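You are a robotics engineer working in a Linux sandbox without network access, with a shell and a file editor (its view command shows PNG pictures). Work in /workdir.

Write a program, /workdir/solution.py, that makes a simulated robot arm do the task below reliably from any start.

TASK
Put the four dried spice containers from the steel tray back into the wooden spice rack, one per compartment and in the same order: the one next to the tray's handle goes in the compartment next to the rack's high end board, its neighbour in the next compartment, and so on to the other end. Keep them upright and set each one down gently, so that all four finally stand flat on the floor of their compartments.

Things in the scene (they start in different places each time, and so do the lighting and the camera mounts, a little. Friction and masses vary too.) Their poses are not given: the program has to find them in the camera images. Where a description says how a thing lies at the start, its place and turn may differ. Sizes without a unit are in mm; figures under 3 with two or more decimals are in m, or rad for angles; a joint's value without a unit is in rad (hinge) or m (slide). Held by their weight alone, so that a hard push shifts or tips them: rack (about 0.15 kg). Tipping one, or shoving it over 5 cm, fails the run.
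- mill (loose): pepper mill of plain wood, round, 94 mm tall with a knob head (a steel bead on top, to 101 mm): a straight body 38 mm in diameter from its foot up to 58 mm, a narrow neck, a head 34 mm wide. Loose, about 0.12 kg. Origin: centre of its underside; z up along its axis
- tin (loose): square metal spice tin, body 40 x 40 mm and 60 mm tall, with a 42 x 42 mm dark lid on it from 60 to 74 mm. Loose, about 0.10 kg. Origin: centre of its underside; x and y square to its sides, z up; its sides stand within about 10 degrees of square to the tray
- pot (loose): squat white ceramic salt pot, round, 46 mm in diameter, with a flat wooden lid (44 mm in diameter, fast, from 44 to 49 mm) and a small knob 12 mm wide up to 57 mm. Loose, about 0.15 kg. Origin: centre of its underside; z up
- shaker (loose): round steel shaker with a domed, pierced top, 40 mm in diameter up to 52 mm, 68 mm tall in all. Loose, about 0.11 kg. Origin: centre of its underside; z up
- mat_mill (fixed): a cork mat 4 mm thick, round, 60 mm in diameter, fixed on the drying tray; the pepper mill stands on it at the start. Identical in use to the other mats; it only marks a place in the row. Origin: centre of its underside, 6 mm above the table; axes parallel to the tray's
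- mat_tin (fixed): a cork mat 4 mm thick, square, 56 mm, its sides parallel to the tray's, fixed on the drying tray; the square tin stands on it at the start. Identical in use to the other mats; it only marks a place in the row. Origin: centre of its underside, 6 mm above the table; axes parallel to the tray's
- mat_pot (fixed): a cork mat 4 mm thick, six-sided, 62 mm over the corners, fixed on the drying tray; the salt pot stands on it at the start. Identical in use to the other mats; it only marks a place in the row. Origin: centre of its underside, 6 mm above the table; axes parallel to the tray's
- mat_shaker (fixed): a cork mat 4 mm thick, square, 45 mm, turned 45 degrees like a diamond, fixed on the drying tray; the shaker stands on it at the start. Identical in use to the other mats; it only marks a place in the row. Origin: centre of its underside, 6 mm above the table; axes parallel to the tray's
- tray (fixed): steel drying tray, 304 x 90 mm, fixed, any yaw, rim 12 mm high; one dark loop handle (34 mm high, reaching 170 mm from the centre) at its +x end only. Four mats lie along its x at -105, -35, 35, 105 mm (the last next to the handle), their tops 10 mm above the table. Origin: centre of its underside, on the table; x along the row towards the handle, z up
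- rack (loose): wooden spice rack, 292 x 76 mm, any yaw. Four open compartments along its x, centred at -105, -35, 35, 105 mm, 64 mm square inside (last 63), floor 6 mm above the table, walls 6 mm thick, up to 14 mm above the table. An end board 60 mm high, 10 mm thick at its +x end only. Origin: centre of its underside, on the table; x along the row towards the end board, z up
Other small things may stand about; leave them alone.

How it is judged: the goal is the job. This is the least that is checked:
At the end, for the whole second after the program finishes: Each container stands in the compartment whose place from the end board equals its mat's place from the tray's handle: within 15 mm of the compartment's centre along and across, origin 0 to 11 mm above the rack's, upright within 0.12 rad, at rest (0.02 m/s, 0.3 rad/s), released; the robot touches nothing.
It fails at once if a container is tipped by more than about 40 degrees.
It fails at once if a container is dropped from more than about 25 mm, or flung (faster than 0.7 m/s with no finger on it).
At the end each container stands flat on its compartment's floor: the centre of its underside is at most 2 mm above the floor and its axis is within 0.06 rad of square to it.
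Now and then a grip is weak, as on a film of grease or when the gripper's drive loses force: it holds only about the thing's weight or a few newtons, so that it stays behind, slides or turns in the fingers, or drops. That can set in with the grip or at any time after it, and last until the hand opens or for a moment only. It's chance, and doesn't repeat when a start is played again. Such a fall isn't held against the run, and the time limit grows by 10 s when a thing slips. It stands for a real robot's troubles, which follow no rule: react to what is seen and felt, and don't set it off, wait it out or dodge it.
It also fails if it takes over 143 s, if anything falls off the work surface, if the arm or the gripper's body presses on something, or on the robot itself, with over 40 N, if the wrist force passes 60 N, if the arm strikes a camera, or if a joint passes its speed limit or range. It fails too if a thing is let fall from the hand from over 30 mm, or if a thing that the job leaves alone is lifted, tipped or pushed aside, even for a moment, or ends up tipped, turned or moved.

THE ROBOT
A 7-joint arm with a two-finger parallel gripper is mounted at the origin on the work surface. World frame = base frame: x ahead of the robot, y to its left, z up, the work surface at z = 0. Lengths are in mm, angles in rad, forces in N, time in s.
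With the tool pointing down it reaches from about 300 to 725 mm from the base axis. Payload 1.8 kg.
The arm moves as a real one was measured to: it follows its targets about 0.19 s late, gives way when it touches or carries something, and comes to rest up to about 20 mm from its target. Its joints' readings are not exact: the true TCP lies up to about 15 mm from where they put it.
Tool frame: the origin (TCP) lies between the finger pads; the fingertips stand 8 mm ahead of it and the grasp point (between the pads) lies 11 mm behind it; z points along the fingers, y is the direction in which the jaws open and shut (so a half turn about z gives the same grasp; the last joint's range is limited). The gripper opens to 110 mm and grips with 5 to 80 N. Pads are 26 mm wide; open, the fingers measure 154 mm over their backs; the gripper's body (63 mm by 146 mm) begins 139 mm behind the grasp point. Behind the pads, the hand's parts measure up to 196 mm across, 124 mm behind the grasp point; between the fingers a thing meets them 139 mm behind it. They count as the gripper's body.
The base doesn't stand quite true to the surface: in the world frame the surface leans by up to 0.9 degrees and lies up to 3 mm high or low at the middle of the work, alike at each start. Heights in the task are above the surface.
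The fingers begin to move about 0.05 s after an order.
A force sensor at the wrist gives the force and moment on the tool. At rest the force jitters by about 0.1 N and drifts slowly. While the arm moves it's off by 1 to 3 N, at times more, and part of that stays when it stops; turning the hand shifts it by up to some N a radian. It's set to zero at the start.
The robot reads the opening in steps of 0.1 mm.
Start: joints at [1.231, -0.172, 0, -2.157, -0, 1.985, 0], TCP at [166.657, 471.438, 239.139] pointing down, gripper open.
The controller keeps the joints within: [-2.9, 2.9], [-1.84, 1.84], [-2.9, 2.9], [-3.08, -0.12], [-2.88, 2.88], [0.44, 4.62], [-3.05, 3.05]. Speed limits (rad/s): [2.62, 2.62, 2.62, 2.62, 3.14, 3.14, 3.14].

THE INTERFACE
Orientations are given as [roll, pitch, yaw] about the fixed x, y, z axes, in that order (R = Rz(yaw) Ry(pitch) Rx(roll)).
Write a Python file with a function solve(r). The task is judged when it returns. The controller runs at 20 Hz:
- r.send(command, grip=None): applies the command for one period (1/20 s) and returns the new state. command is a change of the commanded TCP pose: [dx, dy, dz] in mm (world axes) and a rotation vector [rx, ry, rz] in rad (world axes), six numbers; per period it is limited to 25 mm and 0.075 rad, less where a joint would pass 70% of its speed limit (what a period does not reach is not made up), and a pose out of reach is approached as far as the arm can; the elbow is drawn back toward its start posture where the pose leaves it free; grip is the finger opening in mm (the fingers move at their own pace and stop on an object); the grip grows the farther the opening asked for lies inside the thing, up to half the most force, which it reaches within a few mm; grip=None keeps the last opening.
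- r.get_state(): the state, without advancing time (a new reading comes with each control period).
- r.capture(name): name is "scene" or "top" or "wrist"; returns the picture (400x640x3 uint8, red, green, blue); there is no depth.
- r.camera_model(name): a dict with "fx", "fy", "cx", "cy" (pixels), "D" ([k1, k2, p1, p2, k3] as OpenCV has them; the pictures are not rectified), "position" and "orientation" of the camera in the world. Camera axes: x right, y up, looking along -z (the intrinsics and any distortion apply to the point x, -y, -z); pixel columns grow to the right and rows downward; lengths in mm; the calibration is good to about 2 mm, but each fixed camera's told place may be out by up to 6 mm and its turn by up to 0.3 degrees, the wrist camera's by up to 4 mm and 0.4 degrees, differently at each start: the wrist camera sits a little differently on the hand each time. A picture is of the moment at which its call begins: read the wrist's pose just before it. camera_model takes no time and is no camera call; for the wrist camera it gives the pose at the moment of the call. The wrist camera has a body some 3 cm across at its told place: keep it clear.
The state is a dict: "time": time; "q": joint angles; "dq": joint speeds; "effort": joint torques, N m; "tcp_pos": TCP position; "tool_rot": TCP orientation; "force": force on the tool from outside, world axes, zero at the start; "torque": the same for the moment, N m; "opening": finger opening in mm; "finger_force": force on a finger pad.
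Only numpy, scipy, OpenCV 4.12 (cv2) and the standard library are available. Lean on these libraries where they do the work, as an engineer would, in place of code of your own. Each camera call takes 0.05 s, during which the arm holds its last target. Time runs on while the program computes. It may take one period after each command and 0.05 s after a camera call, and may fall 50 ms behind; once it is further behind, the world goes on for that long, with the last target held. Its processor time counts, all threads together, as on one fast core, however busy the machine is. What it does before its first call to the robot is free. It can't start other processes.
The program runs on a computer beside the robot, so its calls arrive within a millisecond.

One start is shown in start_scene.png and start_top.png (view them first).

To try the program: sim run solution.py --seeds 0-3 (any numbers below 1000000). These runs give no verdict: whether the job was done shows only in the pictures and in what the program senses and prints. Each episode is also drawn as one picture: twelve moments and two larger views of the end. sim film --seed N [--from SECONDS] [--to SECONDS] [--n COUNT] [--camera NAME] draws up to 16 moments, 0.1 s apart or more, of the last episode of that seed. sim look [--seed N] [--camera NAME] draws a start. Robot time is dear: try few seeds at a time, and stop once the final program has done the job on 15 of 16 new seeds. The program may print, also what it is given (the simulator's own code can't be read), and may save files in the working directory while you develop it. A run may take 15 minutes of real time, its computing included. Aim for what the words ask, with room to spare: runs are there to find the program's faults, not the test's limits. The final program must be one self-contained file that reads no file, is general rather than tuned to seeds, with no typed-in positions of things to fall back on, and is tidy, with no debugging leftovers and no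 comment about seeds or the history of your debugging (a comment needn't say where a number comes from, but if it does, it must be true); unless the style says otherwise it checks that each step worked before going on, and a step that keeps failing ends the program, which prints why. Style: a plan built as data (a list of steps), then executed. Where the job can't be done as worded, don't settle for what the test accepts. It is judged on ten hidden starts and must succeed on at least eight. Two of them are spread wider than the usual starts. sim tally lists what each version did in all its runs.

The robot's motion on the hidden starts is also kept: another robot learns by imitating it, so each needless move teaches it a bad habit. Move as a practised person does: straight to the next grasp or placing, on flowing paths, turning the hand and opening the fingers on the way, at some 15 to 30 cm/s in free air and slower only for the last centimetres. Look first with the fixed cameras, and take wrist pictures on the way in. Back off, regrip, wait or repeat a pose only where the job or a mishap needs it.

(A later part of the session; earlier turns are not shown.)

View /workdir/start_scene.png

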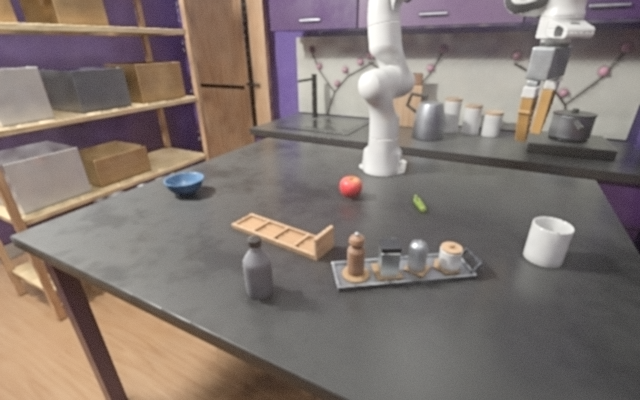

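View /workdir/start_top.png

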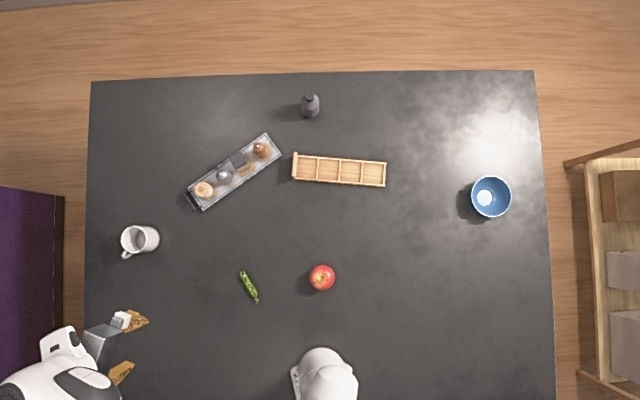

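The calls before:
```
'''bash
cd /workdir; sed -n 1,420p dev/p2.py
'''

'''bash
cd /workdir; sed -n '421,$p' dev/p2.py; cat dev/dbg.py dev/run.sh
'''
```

```text
# ---------------------------------------------------------------- the arm

DT = 0.05
OFFSET_LIMIT = np.array([30, 30, 25, 0.06, 0.06, 0.06])
# Tilt is corrected only slowly: forcing the sticking wrist joints would shake the fingertips.
OFFSET_GAIN = np.array([0.5, 0.5, 0.35, 0.01, 0.01, 0.2])
LEAD = np.array([1.5, 1.5, 0, 0, 0, 0])  # periods for which the offset's drift is foreseen
FLIP = np.diag([1.0, -1.0, -1.0])  # the tool pointing down at zero yaw


def to_pose(v):
    """The tool pose for a vector (x, y, z, tilt about x, tilt about y, yaw)."""
    return Pose(v[:3], turn((v[3], v[4], 0)) @ turn((0, 0, v[5])) @ FLIP)


def attitude(yaw, lean=0.0):
    """The last three entries of such a vector for a hand that leans towards its own x axis."""
    return -lean * np.sin(yaw), lean * np.cos(yaw), yaw


def to_vector(pose, near_yaw):
    up = -pose.R[:, 2]
    tilt = np.array([-up[1], up[0], 0]) / np.sinc(np.arccos(np.clip(up[2], -1, 1)) / np.pi)
    yaw = Pose(R=turn(-tilt) @ pose.R).yaw
    return np.r_[pose.p, tilt[:2], near_yaw + wrap(yaw - near_yaw)]


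def fingertips(opening):
    return [Part(np.vstack([box((-12, 12), (s * opening / 2, s * (opening / 2 + 1.5)), (8,)),
                            box((-13, 13), (s * opening / 2, s * (opening / 2 + 17)), (-45,))]), ANY)
            for s in (-1, 1)]


def hand_solids(opening, front=8):
    """What of the hand shows in the wrist picture, in the tool frame."""
    half = opening / 2
    fingers = [np.vstack([box((-13, 13), (s * half, s * (half + 3 + (8 - front) / 2)), (front,)),
                          box((-14, 14), (s * half, s * (half + 36)), (-80,)),
                          box((-15, 15), (s * half, s * (half + 42)), (-135,))]) for s in (-1, 1)]
    return fingers + [box((-60, 25), (-150, 150), (-140,))]


class Arm:
    """Follows a reference pose, cancelling the offset at which the arm rests from its target."""

    def __init__(self, robot):
        self.robot = robot
        self.state = robot.get_state()
        self.at = to_vector(self.tool, self.state["tool_rot"][2])
        self.reference = self.at.copy()
        self.commands = [self.at.copy()] * 3
        self.expected = [self.at.copy()] * 2
        self.offset, self.drift = np.zeros(6), np.zeros(6)
        self.velocity = np.zeros(6)
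        self.camera_shift = np.zeros(3)

    @property
    def tool(self):
        return from_euler(self.state["tcp_pos"], self.state["tool_rot"])

    def _read(self, state):
        """Take a new reading; what a second-order lag does not explain is the arm's offset."""
        periods = round((state["time"] - self.state["time"]) / DT)
        if not periods:
            return
        for _ in range(periods):
            lagged = 1.457 * self.expected[1] - 0.603 * self.expected[0] + 0.146 * self.commands[0]
            self.expected = [self.expected[1], lagged]
            self.commands = self.commands[1:] + self.commands[-1:]
        self.state = state
        before, self.at = self.at, to_vector(self.tool, self.at[5])
        self.velocity = (self.at - before) / (periods * DT)
        change = OFFSET_GAIN * (np.clip(self.at - self.expected[1], -OFFSET_LIMIT, OFFSET_LIMIT) - self.offset)
        self.offset += change
        self.drift += 0.5 * (change - self.drift)

    def step(self, reference, grip=None):
        self.reference = np.array(reference)
        last = self.commands[-1]
        change = self.reference - self.offset - LEAD * self.drift - last
        change /= max(1, np.linalg.norm(change[:3]) / 24, np.linalg.norm(change[3:]) / 0.072)
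        self.commands[-1] = last + change
        rotation = cv2.Rodrigues(to_pose(last + change).R @ to_pose(last).R.T)[0].ravel()
        self._read(self.robot.send([*change[:3], *rotation], grip))
        LOG('tick', self)

    def fixed_view(self, name):
        view = View(self.robot.capture(name), self.robot.camera_model(name))
        self._read(self.robot.get_state())
        return view

    def wrist_view(self, fingers_from=8):
        """A wrist picture with the hand masked out, and the tool pose at which it was taken."""
        self._read(self.robot.get_state())
        tool, opening = self.tool, self.state["opening"]
        model = dict(self.robot.camera_model("wrist"))
        model["position"] = model["position"] + tool.R @ self.camera_shift
        image = self.robot.capture("wrist")
        self._read(self.robot.get_state())
        LOG('pic', image, model, tool, opening)
        return View(image, model, [tool(s) for s in hand_solids(opening, fingers_from)]), tool

    def calibrate_camera(self):
        """Correct the wrist camera's told place so that the fingertips appear where they are."""
        view, tool = self.wrist_view(fingers_from=-35)
        tips = fingertips(self.state["opening"])
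        _, seen = view.search(tips, tool, nudge_grid(7, 1, dz=(-4, 0, 4)), view.blocked, spacing=2, blur=1)
        score, seen = view.refine(tips, seen, tool, (4, 4, 3, 1e-4, 1e-4, 0.005), view.blocked, (2, 2), 2)
        if score > 0.45:
            self.camera_shift = -tool.inv()(seen.p)
        DBG('calib', score, self.camera_shift)


# ---------------------------------------------------------------- what stands where

def colour_mismatch(view, kind, pose):
    """From 0 to 1: how far the colours of a container at this pose are from what they should be."""
    _, wooden, plain = kind.aspect(pose)
    return max(abs(woodiness(sample(view.image, view.project(pose(points))[None])).mean() - wanted)
               for points, wanted in ((wooden, 1), (plain, 0)) if len(points))


def fit_container(view, kind, guesses, reach):
    """Fit a container that is near one of the guesses: (score, pose)."""
    lies, parts = guesses[0].lies, kind.aspect(guesses[0]).parts
    if lies:  # what it lies on is uncertain, and so are the readings of an arm that leans
        nudges = nudge_grid(reach, 1.5, dz=range(-12, 13, 4), dyaw=(-0.06, 0, 0.06))
        spread = (3, 3, 3, 1e-4, 1e-4, 0.1)
    else:
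        nudges = nudge_grid(reach, 1, dyaw=(-0.2, -0.1, 0, 0.1, 0.2) if kind.symmetry and len(guesses) == 1 else (0,))
        spread = (3, 3, 0.1, 1e-4, 1e-4, 0.1 if kind.symmetry else 1e-4)
    _, pose = max((view.search(parts, guess, nudges, view.blocked, 4, 1, reluctance=4e-4) for guess in guesses),
                  key=lambda fit: fit[0])
    score, pose = view.refine(parts, pose, pose, spread, view.blocked, (1.5, 1.5))
    LOG('fit', parts, pose, view.blocked)
    return score - 0.5 * max(0.0, colour_mismatch(view, kind, pose) - 0.3), pose


class Fixture:
    """The tray, the rack or the bare table. Its pose is kept as the arm's own readings see it."""

    def __init__(self, pose, parts=(), half_size=(0, 0), seat=0, rim=0):
        self.pose, self.parts, self.half_size = pose, parts, half_size
        self.seat, self.rim = seat, rim  # the heights at which a container stands or lies on it
        self.seen, self.seen_from = False, None
        self.hand_yaw = 0.0

    def covers(self, point, margin=0):
        return within(point, self.pose, *np.add(self.half_size, margin))


class Item:
    """A container: it rests at `local` on its support, or is held at `local` in the tool frame."""

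    def __init__(self, name, slot, support):
        self.name, self.kind, self.slot = name, KINDS[name], slot
        self.support, self.local = support, level(slot, 0, support.seat)
        self.hand_yaw, self.hand_lean = support.hand_yaw, 0.0  # how to grasp it
        self.seen = False
        self.slid = 0.0  # down the fingers since it was grasped

    @property
    def pose(self):
        return self.support.pose @ self.local

    def solids(self, pose):
        return [pose(part.corners) for part in self.kind.aspect(pose).parts]

    def spheres(self, pose):
        """(x, y, z, radius) of two balls that reach its underside and its top."""
        radius = self.kind.radius
        return np.c_[pose(axis(radius, self.kind.height - radius)), [radius] * 2]

    def columns(self, pose):
        """The same as obstacles: (x, y, radius, top)."""
        return [[x, y, radius, z + radius] for x, y, z, radius in self.spheres(pose)]


# ---------------------------------------------------------------- paths

SPEED, LIFT_SPEED, TURN_SPEED = 200, 130, 0.88  # means; the peaks are half as much again
WALL_TOP, CLUTTER_TOP = 14, 150
HEADROOM, SIDE_ROOM = 20, 18
JOINT_7_ROOM = 2.5


def ease(u):
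    u = np.clip(u, 0, 1)
    return u * u * (3 - 2 * u)


def hand_spheres(opening, load=((0, 0, -7, 15),)):
    """The hand, its camera and its load as balls (x, y, z, radius) in the tool frame."""
    fingers = [(0, s * (opening / 2 + out), z, radius) for s in (-1, 1)
               for out, z, radius in ((2, -5, 13), (10, -45, 15), (22, -88, 18), (28, -128, 18))]
    body = [(0, y, -190, 40) for y in (-45, 0, 45)] + [(66, -13, -212, 25), (0, 0, -270, 55), (0, 0, -350, 75)]
    return np.vstack([fingers, body, load])


def sweep(path, spheres, columns):
    """For tool vectors: each ball's sideways gap to each column, and each ball's depth below the TCP."""
    turned = Rotation.from_rotvec(path[:, 3:] * [1, 1, 0]) * Rotation.from_rotvec(path[:, 3:] * [0, 0, 1])
    offsets = spheres[:, :3] @ FLIP @ turned.as_matrix().transpose(0, 2, 1)
    centres = path[:, None, :2] + offsets[..., :2]
    gaps = cdist(centres.reshape(-1, 2), columns[:, :2]).reshape(*centres.shape[:2], -1)
    return gaps - spheres[:, 3:] - columns[:, 2], spheres[:, 3] - offsets[..., 2]


def elbow_room(goals, spheres, columns):
    """For each tool vector, the least sideways gap to a column that is high enough to be in the way."""
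    gaps, depths = sweep(goals, spheres, columns)
    in_the_way = (goals[:, 2:3] - depths)[..., None] < columns[:, 3] + 8
    return np.where(in_the_way, gaps, np.inf).min((1, 2))


def comfortable(goal):
    """Whether the wrist is within the arm's reach and the last joint well within its range."""
    wrist = to_pose(goal)((0, 0, -340))
    twist = abs(goal[5] - np.arctan2(wrist[1], wrist[0]))
    return twist < JOINT_7_ROOM and (not goal[3:5].any() or 340 < np.hypot(*wrist[:2]) < 680 and twist < 1.9)


class Arch:
    """A rise, a straight crossing and a descent, overlapped as far as the things on the way allow."""

    def __init__(self, start, goal, spheres, columns, floor, lift_off=0.0, direct=False):
        self.start, self.end_height = start.copy(), goal[2]
        distance = np.linalg.norm(goal[:2] - start[:2])
        swing = np.linalg.norm(goal[3:] - start[3:])
        s = np.linspace(0, 1, 60)
        need = self._heights(start, goal, s, spheres, columns, floor)
        need[:2] = np.maximum(need[:2], start[2] + lift_off)
        if direct:
            need[:] = min(start[2], goal[2]) - 4
        self.gate = need[-2:].max()  # below this height the hand must be over the goal
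        self.top = max(need.max() + 4, start[2], goal[2])
        self.cross = max(distance / SPEED + 0.15, swing / TURN_SPEED, 0.3 + distance / 300)
        self.rise = 0.25 + (self.top - start[2]) / LIFT_SPEED
        self.fall = 0.4 + (self.top - goal[2]) / LIFT_SPEED

        times = np.linspace(0, self.cross, 80)
        share = ease(times / self.cross)
        need = np.interp(share, s, need)
        under_way = share * (distance + 60 * swing) > 2
        self.cross_at = (self._time_to(need, start[2]) * self.rise - times)[under_way].max(initial=0.35 * bool(lift_off))
        if self.top == start[2]:
            self.fall = max(self.fall, 0.85 * self.cross) if self.top > self.gate + 60 else self.fall
        passed = times - (1 - self._time_to(need, goal[2])) * self.fall
        self.fall_at = max(self.cross_at + passed.max() + 0.05, self.rise * (self.top > start[2]))
        self.fall *= self.top > goal[2]
        self.duration = max(self.fall_at + self.fall, self.cross_at + self.cross)

    @staticmethod
    def _heights(start, goal, s, spheres, columns, floor):
        """The least TCP height at each share s of the crossing."""
        from_ends = np.minimum(s, 1 - s) * np.linalg.norm(goal[:2] - start[:2])
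        room = np.minimum(SIDE_ROOM, 2 + 0.4 * from_ends)
        gaps, depths = sweep(start + s[:, None] * (goal - start), spheres, columns)
        tops = np.where(gaps < room[:, None, None], columns[:, 3], floor).max(2, initial=floor)
        return (tops + depths).max(1) + HEADROOM * np.minimum(1, 0.6 + from_ends / 60)

    def _time_to(self, heights, base):
        """The share of an eased rise from the base to the top after which the heights are passed."""
        share = np.clip((heights - base) / max(self.top - base, 1e-6), 0, 1)
        return 0.5 - np.sin(np.arcsin(1 - 2 * share) / 3)

    def at(self, t, goal):
        v = self.start + (goal - self.start) * ease((t - self.cross_at) / self.cross)
        top = self.top + max(0.0, goal[2] - self.end_height)
        v[2] = (self.start[2] + (top - self.start[2]) * ease(t / self.rise)
                + (goal[2] - top) * ease((t - self.fall_at) / max(self.fall, DT)))
        return v


# ---------------------------------------------------------------- the job

Step = namedtuple("Step", "action item")

GRASP_GAP, RELEASE_GAP, SQUEEZE = 24, 16, 8  # finger openings, relative to a container's width
LIFT_OFF = 32  # a container goes straight up this far, while the grip is checked
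CREEP, CREEP_FROM = 30, 17  # the speed at the end of a set-down, and the height at which it begins
FIRM, FEEBLE = 36, 5  # finger forces; a sound grip presses with 40 N
FITS = 0.35  # the least score of a fit that is believed
TRIES = 5


class Mishap(Exception):
    """Something went wrong with a container, which must be picked again, and first found if it is lost."""

    def __init__(self, item, what, lost):
        super().__init__(f"the {item.name} {what}")
        self.item, self.lost = item, lost


class Job:
    def __init__(self, robot):
        self.arm = arm = Arm(robot)
        top, scene = arm.fixed_view("top"), arm.fixed_view("scene")
        arm.calibrate_camera()
        rack, tray, order, self.clutter = survey(top, scene)
        mats = [Part(level(x, 0)(KINDS[name].mat), WOOD, False) for name, x in zip(order, SLOTS)]
        self.tray = Fixture(tray, TRAY_RIM + mats, (152, 45), seat=10, rim=10)
        self.rack = Fixture(rack, RACK, (146, 38), seat=6, rim=13)
        self.table = Fixture(Pose())
        self._choose_hand_yaws()
        self.items = [Item(name, x, self.tray) for name, x in zip(order, SLOTS)]
        self.held = None
        self.unchecked = None  # a container just released, still to be looked at

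    # ---- planning

    def _choose_hand_yaws(self):
        """Jaws across both rows, with the least turning that keeps the last joint within its range."""
        def choices(fixture):
            ends = fixture.pose(box(SLOTS[::3], (0,), (0,)))
            bearings = np.arctan2(ends[:, 1], ends[:, 0])
            yaws = fixture.pose.yaw + np.pi * np.arange(-2, 3)
            return [yaw for yaw in yaws if np.abs(yaw - bearings).max() < JOINT_7_ROOM]

        self.tray.hand_yaw, self.rack.hand_yaw = min(
            product(choices(self.tray), choices(self.rack)),
            key=lambda yaws: abs(yaws[0] - self.arm.at[5]) + 7 * abs(yaws[1] - yaws[0]))

    def plan(self):
        """The list of steps, in the order that is quickest and lifts least over the other containers."""
        sources = {item: self.grasp_goal(item) for item in self.items}
        targets = {item: self.place_goal(item) for item in self.items}

        @cache
        def carry_cost(item, done):
            poses = {other: self.rack.pose @ self.compartment(other) if other in done else other.pose
                     for other in self.items if other is not item}
            spheres = hand_spheres(item.kind.width, item.spheres(Pose((0, 0, item.kind.grip_height), FLIP)))
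            arch = Arch(sources[item], targets[item], spheres, self.columns(poses), WALL_TOP, LIFT_OFF)
            return arch.duration + arch.top / 100

        def cost(order):
            starts = [self.arm.at] + [targets[item] for item in order]
            return sum(np.linalg.norm(start[:2] - sources[item][:2]) / SPEED + carry_cost(item, frozenset(order[:i]))
                       for i, (start, item) in enumerate(zip(starts, order)))

        order = min(permutations(self.items), key=cost)
        return [Step(action, item) for item in order for action in ("pick", "place")] + [Step("withdraw", None)]

    def columns(self, poses=None, but=None):
        """Everything that stands up from the table, as (x, y, radius, top)."""
        poses = poses or {item: item.pose for item in self.items if item.support and item is not but}
        containers = [column for item, pose in poses.items() for column in item.columns(pose)]
        ends = [[*fixture.pose((x, y, 0))[:2], radius, fixture.pose.p[2] + top] for y in range(-32, 33, 8)
                for fixture, x, radius, top in ((self.rack, 141, 6, 60), (self.tray, 162, 9, 34))]
        clutter = np.c_[self.clutter, np.tile((6, CLUTTER_TOP), (len(self.clutter), 1))]
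        return np.vstack([containers + ends, clutter])

    def compartment(self, item):
        return level(item.slot, 0, self.rack.seat)

    def support_at(self, point):
        return next((fixture for fixture in (self.tray, self.rack) if fixture.covers(point)), self.table)

    def bare_table(self, point):
        """Whether a container can be stood at this point, with room for the fingers around it."""
        columns = self.columns()
        return (not self.tray.covers(point, 40) and not self.rack.covers(point, 40)
                and (np.linalg.norm(columns[:, :2] - point[:2], axis=1) - columns[:, 2]).min() > 60)

    def grasp_goal(self, item):
        pose, yaw = item.pose, item.hand_yaw
        if pose.lies:
            yaw += wrap(np.arctan2(pose.R[1, 2], pose.R[0, 2]) - yaw, np.pi)
        elif item.kind.square:
            yaw += wrap(pose.yaw - yaw, np.pi / 2)
        point = pose((0, 0, item.kind.grip_height + 4 * pose.lies)) + (0, 0, 4 * pose.lies)
        return np.r_[point, attitude(yaw, item.hand_lean)]

    def set_down_goal(self, item, spot, yaw):
        """The tool vector that stands a container upright on a spot."""
        hold = item.local if item is self.held else Pose((0, 0, item.kind.grip_height), FLIP)
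        lean = -np.arctan2(hold.R[0, 2], -hold.R[2, 2]) if item.hand_lean else 0.0
        goal = np.r_[0, 0, 0, attitude(yaw, lean)]
        goal[:3] = spot - to_pose(goal)(hold.p)
        return goal

    def place_goal(self, item):
        yaw = self.rack.hand_yaw + wrap(self.rack.pose.yaw - self.rack.hand_yaw, np.pi)
        return self.set_down_goal(item, self.rack.pose(self.compartment(item).p), yaw)

    def choose_grasp(self, item):
        """Set the hand's yaw and lean for a stray container so that the hand keeps clear of other things."""
        pose = item.pose
        if pose.lies:  # leaning over its top, so that the hand can stand it up by leaning the other way
            heading = np.arctan2(pose.R[1, 2], pose.R[0, 2])
            options = [(heading + k * np.pi, lean * (-1) ** k) for k in range(-2, 3) for lean in (0.8, 0.6, 0.4)]
        else:
            step = np.pi / 2 if item.kind.square else np.pi / 12
            options = [(pose.yaw + k * step, 0.0) for k in range(-24, 25)]
        spheres, columns = hand_spheres(item.kind.width + GRASP_GAP), self.columns(but=item)
        merits = {}
        for item.hand_yaw, item.hand_lean in options:
            goal = self.grasp_goal(item)
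            room = elbow_room(goal[None], spheres, columns)[0]
            if comfortable(goal) and room > 0:
                merits[item.hand_yaw, item.hand_lean] = (min(room, 20) + 10 * abs(item.hand_lean)
                                                         - 3 * abs(item.hand_yaw - self.rack.hand_yaw))
        if not merits:
            raise Failure(f"the hand cannot get at the {item.name}")
        item.hand_yaw, item.hand_lean = max(merits, key=merits.get)

    def choose_standing_place(self, item):
        """The nearest tool vector that stands the held container on bare table, with the hand leaning."""
        at = self.arm.reference
        spots = [spot for spot in nudge_grid(240, 40)[:, :3] + (*at[:2], self.table.pose.p[2])
                 if 380 < np.hypot(*spot[:2]) < 680 and spot[0] > 300 and self.bare_table(spot)]
        goals = [self.set_down_goal(item, spot, yaw) for spot in spots for yaw in np.radians(range(-150, 151, 30))]
        spheres, columns = hand_spheres(item.kind.width + GRASP_GAP), self.columns()
        for goal in sorted(goals, key=lambda g: np.linalg.norm(g[:2] - at[:2]) + 100 * abs(g[5] - at[5])):
            if comfortable(goal) and elbow_room(goal[None], spheres, columns)[0] > 25:
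                return goal
        raise Failure(f"there is no room to stand the {item.name} up")

    # ---- looking
```

```text

    def _covered(self, view, tool, fixture=None, pose=None, but=None):
        """The pixels hidden by the hand and the containers, those on the fixture being moved to a pose."""
        solids = []
        for item in self.items:
            if item is not but:
                base = tool if item is self.held else pose if item.support is fixture else item.support.pose
                solids += item.solids(base @ item.local)
        return view.mask(solids, view.blocked, margin=4)

    def see_fixture(self, fixture, view, tool):
        """Fit the tray or the rack to a wrist picture, if enough of it shows."""
        old = fixture.pose
        blocked = self._covered(view, tool, fixture, old)
        if not fixture.parts or len(view.outline(fixture.parts, old, blocked, 5).points) < 35:
            return
        pose, reluctance = old, 0.0
        if fixture.seen:
            reluctance = 0.15 / (50 + np.linalg.norm(tool.p - fixture.seen_from) ** 2 / 100)
        else:
            _, pose = view.search(fixture.parts, old, nudge_grid(27, 3, dz=(-10, 0, 10)), blocked, 9, 2)
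            blocked = self._covered(view, tool, fixture, pose)
        _, pose = view.search(fixture.parts, pose, nudge_grid(10.5, 1.5), blocked, 5, 1.2, reluctance=reluctance)
        blocked = self._covered(view, tool, fixture, pose)
        prior = Pose((*pose.p[:2], old.p[2]), old.R)
        spread = (3, 3, 0.7, 0.004, 0.004, 0.02) if fixture.seen else (6, 6, 6, 0.008, 0.008, 0.03)
        score, pose = view.refine(fixture.parts, pose, prior, spread, blocked, (3, 2, 2))
        DBG('  fix', self.arm.state['time'], score, pose.p - fixture.pose.p, wrap(pose.yaw - fixture.pose.yaw), pose.R[:2, 2], 'z', pose.p[2])
        LOG('fit', fixture.parts, pose, blocked)
        if score > FITS:
            fixture.pose, fixture.seen, fixture.seen_from = pose, True, tool.p
            if not self.rack.seen:
                self.rack.pose.p[2] = pose.p[2]
            self.table.pose.p[2] = pose.p[2]

    def see_resting(self, item, view, reach):
        """Fit a container that is not held to a wrist picture; True if it is there."""
        turns = (0,) if item.seen or item.kind.square else item.kind.turns
        score, pose = fit_container(view, item.kind, [item.pose @ level(0, 0, yaw=yaw) for yaw in turns], reach)
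        DBG('  item', item.name, score, (item.support.pose.inv() @ pose).p - (item.slot, 0, 0), (item.support.pose.inv() @ pose).yaw)
        if score > FITS:
            item.local, item.seen = item.support.pose.inv() @ pose, True
        return score > FITS

    def see_held(self, view, tool):
        """Allow for the held container having slid down in the fingers."""
        item = self.held
        pose, parts = tool @ item.local, item.kind.standing.parts
        still, _ = view.search(parts, pose, nudge_grid(0.7, 0.7, dz=(-2, -1, 0, 1, 2)), view.blocked, 3, 1)
        moved, seen = view.search(parts, pose, nudge_grid(0.7, 0.7, dz=range(-44, -3)), view.blocked, 3, 1)
        slid = moved > max(still + 0.08, FITS)
        DBG('  held', item.name, self.arm.state['time'], still, moved, pose.p[2] - seen.p[2], 'SLID' if slid else '')
        if slid:
            item.slid += pose.p[2] - seen.p[2]
            item.local = Pose(item.local.p + (0, 0, pose.p[2] - seen.p[2]), item.local.R)
        LOG('fit', parts, tool @ item.local, view.blocked)

    def check_held(self):
        self.see_held(*self.arm.wrist_view())

    def check_placed(self):
        item, self.unchecked = self.unchecked, None
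        view, tool = self.arm.wrist_view()
        self.see_fixture(self.rack, view, tool)
        if not self.see_resting(item, view, 9):
            raise Mishap(item, "does not stand in its compartment", lost=True)
        if np.abs(item.local.p[:2] - (item.slot, 0)).max() > 33 - item.kind.width / 2:
            raise Mishap(item, "stands on the edge of its compartment", lost=False)

    def scan_for(self, item, view, tool, around):
        """The best (score, pose) for a container standing or lying anywhere near a point."""
        kind = item.kind
        known = self._covered(view, tool, but=item)
        for fixture in (self.tray, self.rack):
            line = view.outline(fixture.parts, fixture.pose, known, 1)
            for pixel in np.rint(view.project(fixture.pose(line.points))).astype(int):
                cv2.circle(known, tuple(map(int, pixel)), 1, 1, -1)
        edges = cv2.Canny(cv2.GaussianBlur(view.image, (0, 0), 1), 20, 45) * (1 - known) > 0
        edges_near = cv2.boxFilter(edges.astype(np.float32), -1, (71, 71), normalize=False)
        on_side = Pose((-kind.height / 2, 0, kind.width / 2), turn((0, np.pi / 2, 0)))
        fine, coarse = nudge_grid(15, 1.5), nudge_grid(18, 3, dyaw=(-0.09, 0, 0.09))
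        fits = []
        for spot in around + nudge_grid(150, 30)[:, :3]:
            if sample(edges_near, view.project(spot)[None, None]) < 70:
                continue
            support = self.support_at(spot)
            z = support.pose.p[2]
            guesses = [(level(*spot[:2], z + support.seat, yaw), fine, 1.2) for yaw in kind.turns]
            guesses += [(level(*spot[:2], z + support.rim, yaw) @ on_side, coarse, 2.5)
                        for yaw in np.radians(range(0, 360, 15))]
            for guess, nudges, blur in guesses:
                score, pose = view.search(kind.aspect(guess).parts, guess, nudges, 0 * known, 7, blur, known)
                fits.append((score - 0.5 * colour_mismatch(view, kind, pose), pose))
        likely = []
        for _, pose in sorted(fits, key=lambda fit: -fit[0])[:40]:
            if all(pose.lies != other.lies or np.linalg.norm(pose.p - other.p) > 8 for other in likely):
                likely.append(pose)
        end_for_end = Pose((0, 0, kind.height), turn((np.pi, 0, 0)))
        fits = []
        for pose in likely[:10] + [pose @ end_for_end for pose in likely[:10] if pose.lies]:
            _, pose = fit_container(view, kind, [pose], 6)
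            score, _ = view.search(kind.aspect(pose).parts, pose, nudge_grid(0, 1), 0 * known, 2, 1.2, known)
            fits.append((score - 0.5 * colour_mismatch(view, kind, pose), pose))
        DBG('  cands', [(round(float(s), 2), bool(p.lies), p.p.round().tolist()) for s, p in sorted(fits, key=lambda fit: -fit[0])[:8]])
        return max(fits, key=lambda fit: fit[0], default=(0.0, None))

    # ---- moving

    def travel(self, goal_of, grip, look=None, lift_off=0.0, creep=0.0):
        """Arch over to a goal that the pictures keep correcting; yields the time left after each period.

        look(close) is called on the way in. Soon after the hand has begun to rise, the container
        that it has just grasped or released is looked at.
        """
        arm, held = self.arm, self.held
        goal, opening = goal_of(), arm.state["opening"]
        floor = WALL_TOP + max(self.tray.pose.p[2], self.rack.pose.p[2])
        spheres = hand_spheres(opening, held.spheres(held.local)) if held else hand_spheres(max(grip, opening))
        way = goal - arm.reference
        direct = np.linalg.norm(way[:2]) + 60 * np.linalg.norm(way[3:]) < 16 and abs(way[2]) < 25
        arch = Arch(arm.reference, goal, spheres, self.columns(), floor, lift_off,
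                    direct and not lift_off and (not held or way[2] < 1))
        DBG('arch', arm.state['time'], 'top', arch.top, 'gate', arch.gate, 'cross', arch.cross_at, arch.cross, 'fall', arch.fall_at, arch.fall)
        lifted = arm.at[2] + (18 if held else 25)
        on_lift = self.check_placed if self.unchecked else self.check_held if lift_off and look else None
        # A look is due once the hand is this near the goal and this low.
        looks = [(110, np.inf), (30, np.inf), (10, arch.gate + 10), (10, goal[2] + (3 if held else 28))] if look else []
        t, pace, looked = 0.0, 1.0, 0.0
        while t < arch.duration + 4:
            off = np.linalg.norm(arm.at[:2] - goal[:2])
            miss = np.linalg.norm(arm.at[:2] + 0.12 * arm.velocity[:2] - goal[:2])
            allowed = np.interp(arm.reference[2], (goal[2] - 5, goal[2] + 8), (5.5, 11)) if held else 11
            entering = t > arch.fall_at and goal[2] - 9 < arm.reference[2] < arch.gate + 6
            pace += 0.6 * ((np.clip((allowed - miss) / 2.5, 0.2, 1) if entering else 1) - pace)
            due = None
            pending = [(near, low) for near, low in looks if off > near or arm.at[2] > low]
            if on_lift and arm.at[2] > lifted:
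                due, on_lift = on_lift, None
            elif len(pending) < len(looks) and arm.state["time"] > looked + 0.17:
                looks, looked = pending, arm.state["time"]
                due = partial(look, len(looks) < 2)
            t += pace * DT * (1.5 if due else 1)  # a picture takes a period, in which the target is held
            goal += 0.35 * (goal_of() - goal)
            reference = arch.at(t, goal)
            reference[2] -= creep * max(0.0, t - arch.duration + 0.2)
            arm.step(reference, grip if held or t > arch.cross_at else None)
            if due:
                due()
                t += pace * DT / 2
            yield arch.duration - t
        raise Failure("the arm does not arrive at its goal")

    def move_to(self, goal, grip):
        for left in self.travel(goal.copy, grip):
            if left < -0.25:
                return

    def open_fingers(self, opening):
        for _ in range(8):
            self.arm.step(self.arm.reference, opening)
            if self.arm.state["opening"] > opening - 8:
                return
        raise Failure("the fingers do not open")

    def let_go(self):
        """Note that the held container has left the hand and stands, as far as is known, below it."""
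        item, self.held = self.held, None
        pose = self.arm.tool @ item.local
        item.support = self.support_at(pose.p)
        item.local = item.support.pose.inv() @ level(*pose.p[:2], item.support.pose.p[2] + item.support.seat, pose.yaw)
        item.hand_yaw, item.hand_lean = self.arm.reference[5], 0.0

    # ---- steps

    def pick(self, item):
        arm, width = self.arm, item.kind.width
        sightings = []

        def look(close):
            view, tool = arm.wrist_view()
            self.see_fixture(item.support, view, tool)
            if np.linalg.norm(tool.p[:2] - self.grasp_goal(item)[:2]) < 45:
                sightings.append(self.see_resting(item, view, 9))
            if close and not any(sightings) and not item.pose.lies:
                raise Mishap(item, "is not where it should stand", lost=True)

        pushes = []
        for left in self.travel(partial(self.grasp_goal, item), width + GRASP_GAP, look):
            pushes.append(arm.state["force"][2])
            if pushes[-1] - np.median(pushes[-20:]) > 12:
                arm.reference[2] = arm.at[2] + 3
                raise Mishap(item, "or something beside it is in the way of the fingers", lost=True)
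            if left < 0 and np.linalg.norm(arm.at[:3] - self.grasp_goal(item)[:3]) < 4 - 6 * left:
                break
        DBG('  at grasp', arm.state['time'], arm.at - self.grasp_goal(item))
        self.close_on(item)

    def close_on(self, item):
        """Close the fingers gently, check the grip, and measure where the container sits in it."""
        arm, width = self.arm, item.kind.width
        for opening in np.r_[np.arange(arm.state["opening"] - 8, width, -6), [width - SQUEEZE] * 8]:
            arm.step(arm.reference, opening)
            if arm.state["finger_force"] > FIRM:
                break
        view, tool = arm.wrist_view()
        DBG('  gripped', arm.state['time'], arm.state['opening'], arm.state['finger_force'], arm.at - self.grasp_goal(item))
        missed = arm.state["finger_force"] < 0.3 or arm.state["opening"] > width + 4
        if missed or arm.state["finger_force"] < FIRM:
            self.open_fingers(width + GRASP_GAP)
            raise Mishap(item, "is not between the fingers" if missed else "is gripped too weakly", lost=missed)
        hold = tool.inv() @ item.pose
        if not item.pose.lies:
            hold = Pose(hold.p * (1, 0, 1), FLIP if item.kind.square else hold.R)
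            score, pose = fit_container(view, item.kind, [tool @ hold], 4)
            DBG('  hold', score, hold.p[0], hold.p[2], tool.inv()(pose.p))
            if score > FITS:
                hold = tool.inv() @ pose
        item.support, item.local, item.slid, self.held = None, hold, 0.0, item

    def place(self, item):
        arm, target = self.arm, partial(self.place_goal, item)
        source, watched = (arm.tool @ item.local).p, arm.state["time"]

        def look(close):
            view, tool = arm.wrist_view()
            self.see_held(view, tool)
            self.see_fixture(self.rack, view, tool)
            if close and not self.rack.seen:
                raise Failure("the wrist camera does not find the rack")

        for _ in self.lower(target, look, LIFT_OFF):
            if np.linalg.norm(target()[:2] - arm.at[:2]) > 80:
                if arm.state["finger_force"] < FIRM and arm.state["time"] > watched + 0.3:
                    watched = arm.state["time"]
                    self.check_held()
                self.put_down_if_slipping(source)
        for attempt in range(TRIES):
            if arm.at[2] > target()[2] + 5:
                look(False)
            DBG('  touched', arm.state['time'], arm.at[2] - target()[2], arm.at[:2] - target()[:2])
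            clear_of_walls = np.linalg.norm(arm.at[:2] - target()[:2]) < 4
            if arm.at[2] < target()[2] + 5 or attempt and clear_of_walls:
                break
            deque(self.lower(target, look), 0)
        else:
            raise Failure(f"the {item.name} keeps touching something above the floor of its compartment")
        self.let_go()
        self.unchecked = item
        self.open_fingers(item.kind.width + RELEASE_GAP)

    def put_down_if_slipping(self, source):
        """A grip that fails is given up where the container came from, or else on the first bare table."""
        arm, item = self.arm, self.held
        force = arm.state["finger_force"]
        ahead = np.r_[arm.reference[:2], self.table.pose.p[2]]
        if (force < FIRM or item.slid) and np.linalg.norm(arm.at[:2] - source[:2]) < 15:
            spot, yaw = source, arm.at[5]
        elif (0.3 < force < FEEBLE or item.slid > 6) and self.bare_table(ahead):
            spot, yaw = ahead, arm.reference[5]
        else:
            return
        target = partial(self.set_down_goal, item, spot, yaw)
        if arm.reference[2] > target()[2] + 10:
            deque(self.lower(target, creep_from=10), 0)
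        else:
            arm.reference[2] = target()[2]
        self.let_go()
        self.open_fingers(item.kind.width + GRASP_GAP)
        raise Mishap(item, "slips in the fingers", lost=False)

    def stand_up(self, item):
        """Take a container that lies on its side and stand it on the table."""
        self.pick(item)
        goal = self.choose_standing_place(item)
        deque(self.lower(goal.copy, lift_off=70), 0)
        self.let_go()
        self.open_fingers(item.kind.width + GRASP_GAP)
        self.move_to(self.arm.reference + (0, 0, item.kind.height + 20, 0, 0, 0), self.arm.state["opening"])

    def lower(self, target, look=None, lift_off=0.0, creep_from=CREEP_FROM):
        """Carry the held container to a target and down until it touches something; yields every period."""
        arm, item = self.arm, self.held
        pushes, empty = [], 0
        for left in self.travel(lambda: target() + (0, 0, creep_from, 0, 0, 0),
                                item.kind.width - SQUEEZE, look, lift_off, CREEP):
            empty = empty + 1 if arm.state["finger_force"] < 0.3 else 0
            if empty > 2:
                self.let_go()
                raise Mishap(item, "has slipped out of the fingers", lost=True)
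            pushes.append(arm.state["force"][2])
            push = pushes[-1] - np.median(pushes[-12:])
            if left < 0.1:
                DBG('    down', arm.state['time'], arm.at[2] - target()[2], push, arm.at[:2] - target()[:2])
            # In a weak grip the container rides up the fingers instead of pushing back.
            bottomed = left < 0 and arm.at[2] - target()[2] + item.slid < (-20 if item.hand_lean else -7)
            if bottomed or left < 0.7 and push > (3 if left < 0 else 6):
                arm.reference[2] = arm.at[2] + 1
                return
            yield

    def find(self, item):
        """Look from above for a container that is not where it was thought to be; returns any steps it calls for."""
        arm, spot = self.arm, item.pose((0, 0, item.kind.height / 2))
        spot[2] = self.table.pose.p[2]
        if arm.reference[2] < spot[2] + 110:
            self.move_to(np.r_[arm.reference[:2], spot[2] + 135, arm.reference[3:]], arm.state["opening"])
        yaw = np.clip(arm.reference[5], *np.arctan2(spot[1], spot[0]) + np.array([-2, 2]))
        self.move_to(np.r_[level(*spot, yaw)((-50, 0, 150)), attitude(yaw)], 108)
        view, tool = arm.wrist_view()
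        for fixture in (self.tray, self.rack):
            self.see_fixture(fixture, view, tool)
        LOG('scan', item.name, spot, self.tray, self.rack, [(i.name, i.slot, i.support and i.pose.p, i.support and i.pose.R) for i in self.items])
        score, pose = self.scan_for(item, view, tool, spot)
        DBG('  scan', score, pose and pose.p - spot, pose and pose.lies)
        if score < FITS:
            raise Failure(f"the {item.name} is nowhere to be seen near where it was lost")
        item.support = self.support_at(pose.p)
        item.local, item.seen = item.support.pose.inv() @ pose, True
        self.choose_grasp(item)
        DBG('  grasp', item.hand_yaw, item.hand_lean)
        return [Step("stand_up", item), Step("find", item)] if pose.lies else None

    def withdraw(self, _):
        goal = self.arm.reference.copy()
        goal[2] = self.rack.pose.p[2] + max(item.kind.height for item in self.items) + 35
        self.move_to(goal, self.arm.state["opening"])


def solve(r):
    try:
        job = Job(r)
        steps = job.plan()
        DBG([(s.action, s.item and s.item.name) for s in steps], job.tray.hand_yaw, job.rack.hand_yaw)
        mishaps = Counter()
        while steps:
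            try:
                steps[:1] = getattr(job, steps[0].action)(steps[0].item) or []
            except Mishap as mishap:
                print(mishap)
                DBG('MISHAP', job.arm.state['time'], mishap)
                item = mishap.item
                mishaps[item] += 1
                if mishaps[item] > TRIES:
                    raise Failure(f"handling the {item.name} keeps failing") from None
                remedy = [Step(action, item) for action in ["find"] * mishap.lost + ["pick", "place"]]
                steps = remedy + [step for step in steps if step.item is not item]
        print("all four containers stand in the rack")
    except Failure as failure:
        print("stopped:", failure)

import pickle, time as _time
_L=[]; _T=[]
def _f(a):
    if isinstance(a,(float,np.floating)): return '%.2f'%a
    if isinstance(a,np.ndarray): return '['+' '.join('%.2f'%x if abs(x)<1 else '%.1f'%x for x in a.ravel())+']'
    return str(a)
def DBG(*a): _T.append(' '.join(map(_f,a)))
def LOG(k,*a):
    if k=='tick': a=(a[0].state,a[0].reference.copy(),a[0].at.copy(),a[0].offset.copy(),a[0].commands[-1].copy())
    if k=='pic': a=(a[0],a[1],(a[2].p,a[2].R),a[3],_R[0].get_state()['time'])
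    if k=='fit': a=([tuple(p) for p in a[0]],(a[1].p,a[1].R),np.packbits(a[2]))
    if k=='scan': a=(a[0],a[1],*[([tuple(p) for p in x.parts],x.pose.p.copy(),x.pose.R) for x in a[2:4]],a[4])
    _L.append((k,a))
_solve=solve; _R=[]
def solve(r):
    _R.append(r); k='%d'%abs(r.camera_model('top')['position'][2]*1000)
    try: _solve(r)
    finally:
        print('ID',k)
        open('/workdir/data/r%s.txt'%k,'w').write('\n'.join(_T)+'\n')
        pickle.dump((_L,None),open('/workdir/data/r%s.pkl'%k,'wb'))
cd /workdir; (cat dev/p1.py; echo; cat dev/p2.py dev/dbg.py; [ -n "$2" ] && { echo "$2"; cat dev/inj.py; }) > dev/cur.py
sim run dev/cur.py --seeds $1 > dev/run.log; grep -v -E "drawn|ID |printed" dev/run.log | sed 's/peaks.*limit): //'
grep -E "^seed [0-9]+:|ID " dev/run.log | awk '/^seed/{gsub(":","",$2); s=$2} /ID /{system("mv data/r"$NF".pkl data/run"s".pkl; mv data/r"$NF".txt data/run"s".txt")}'
```

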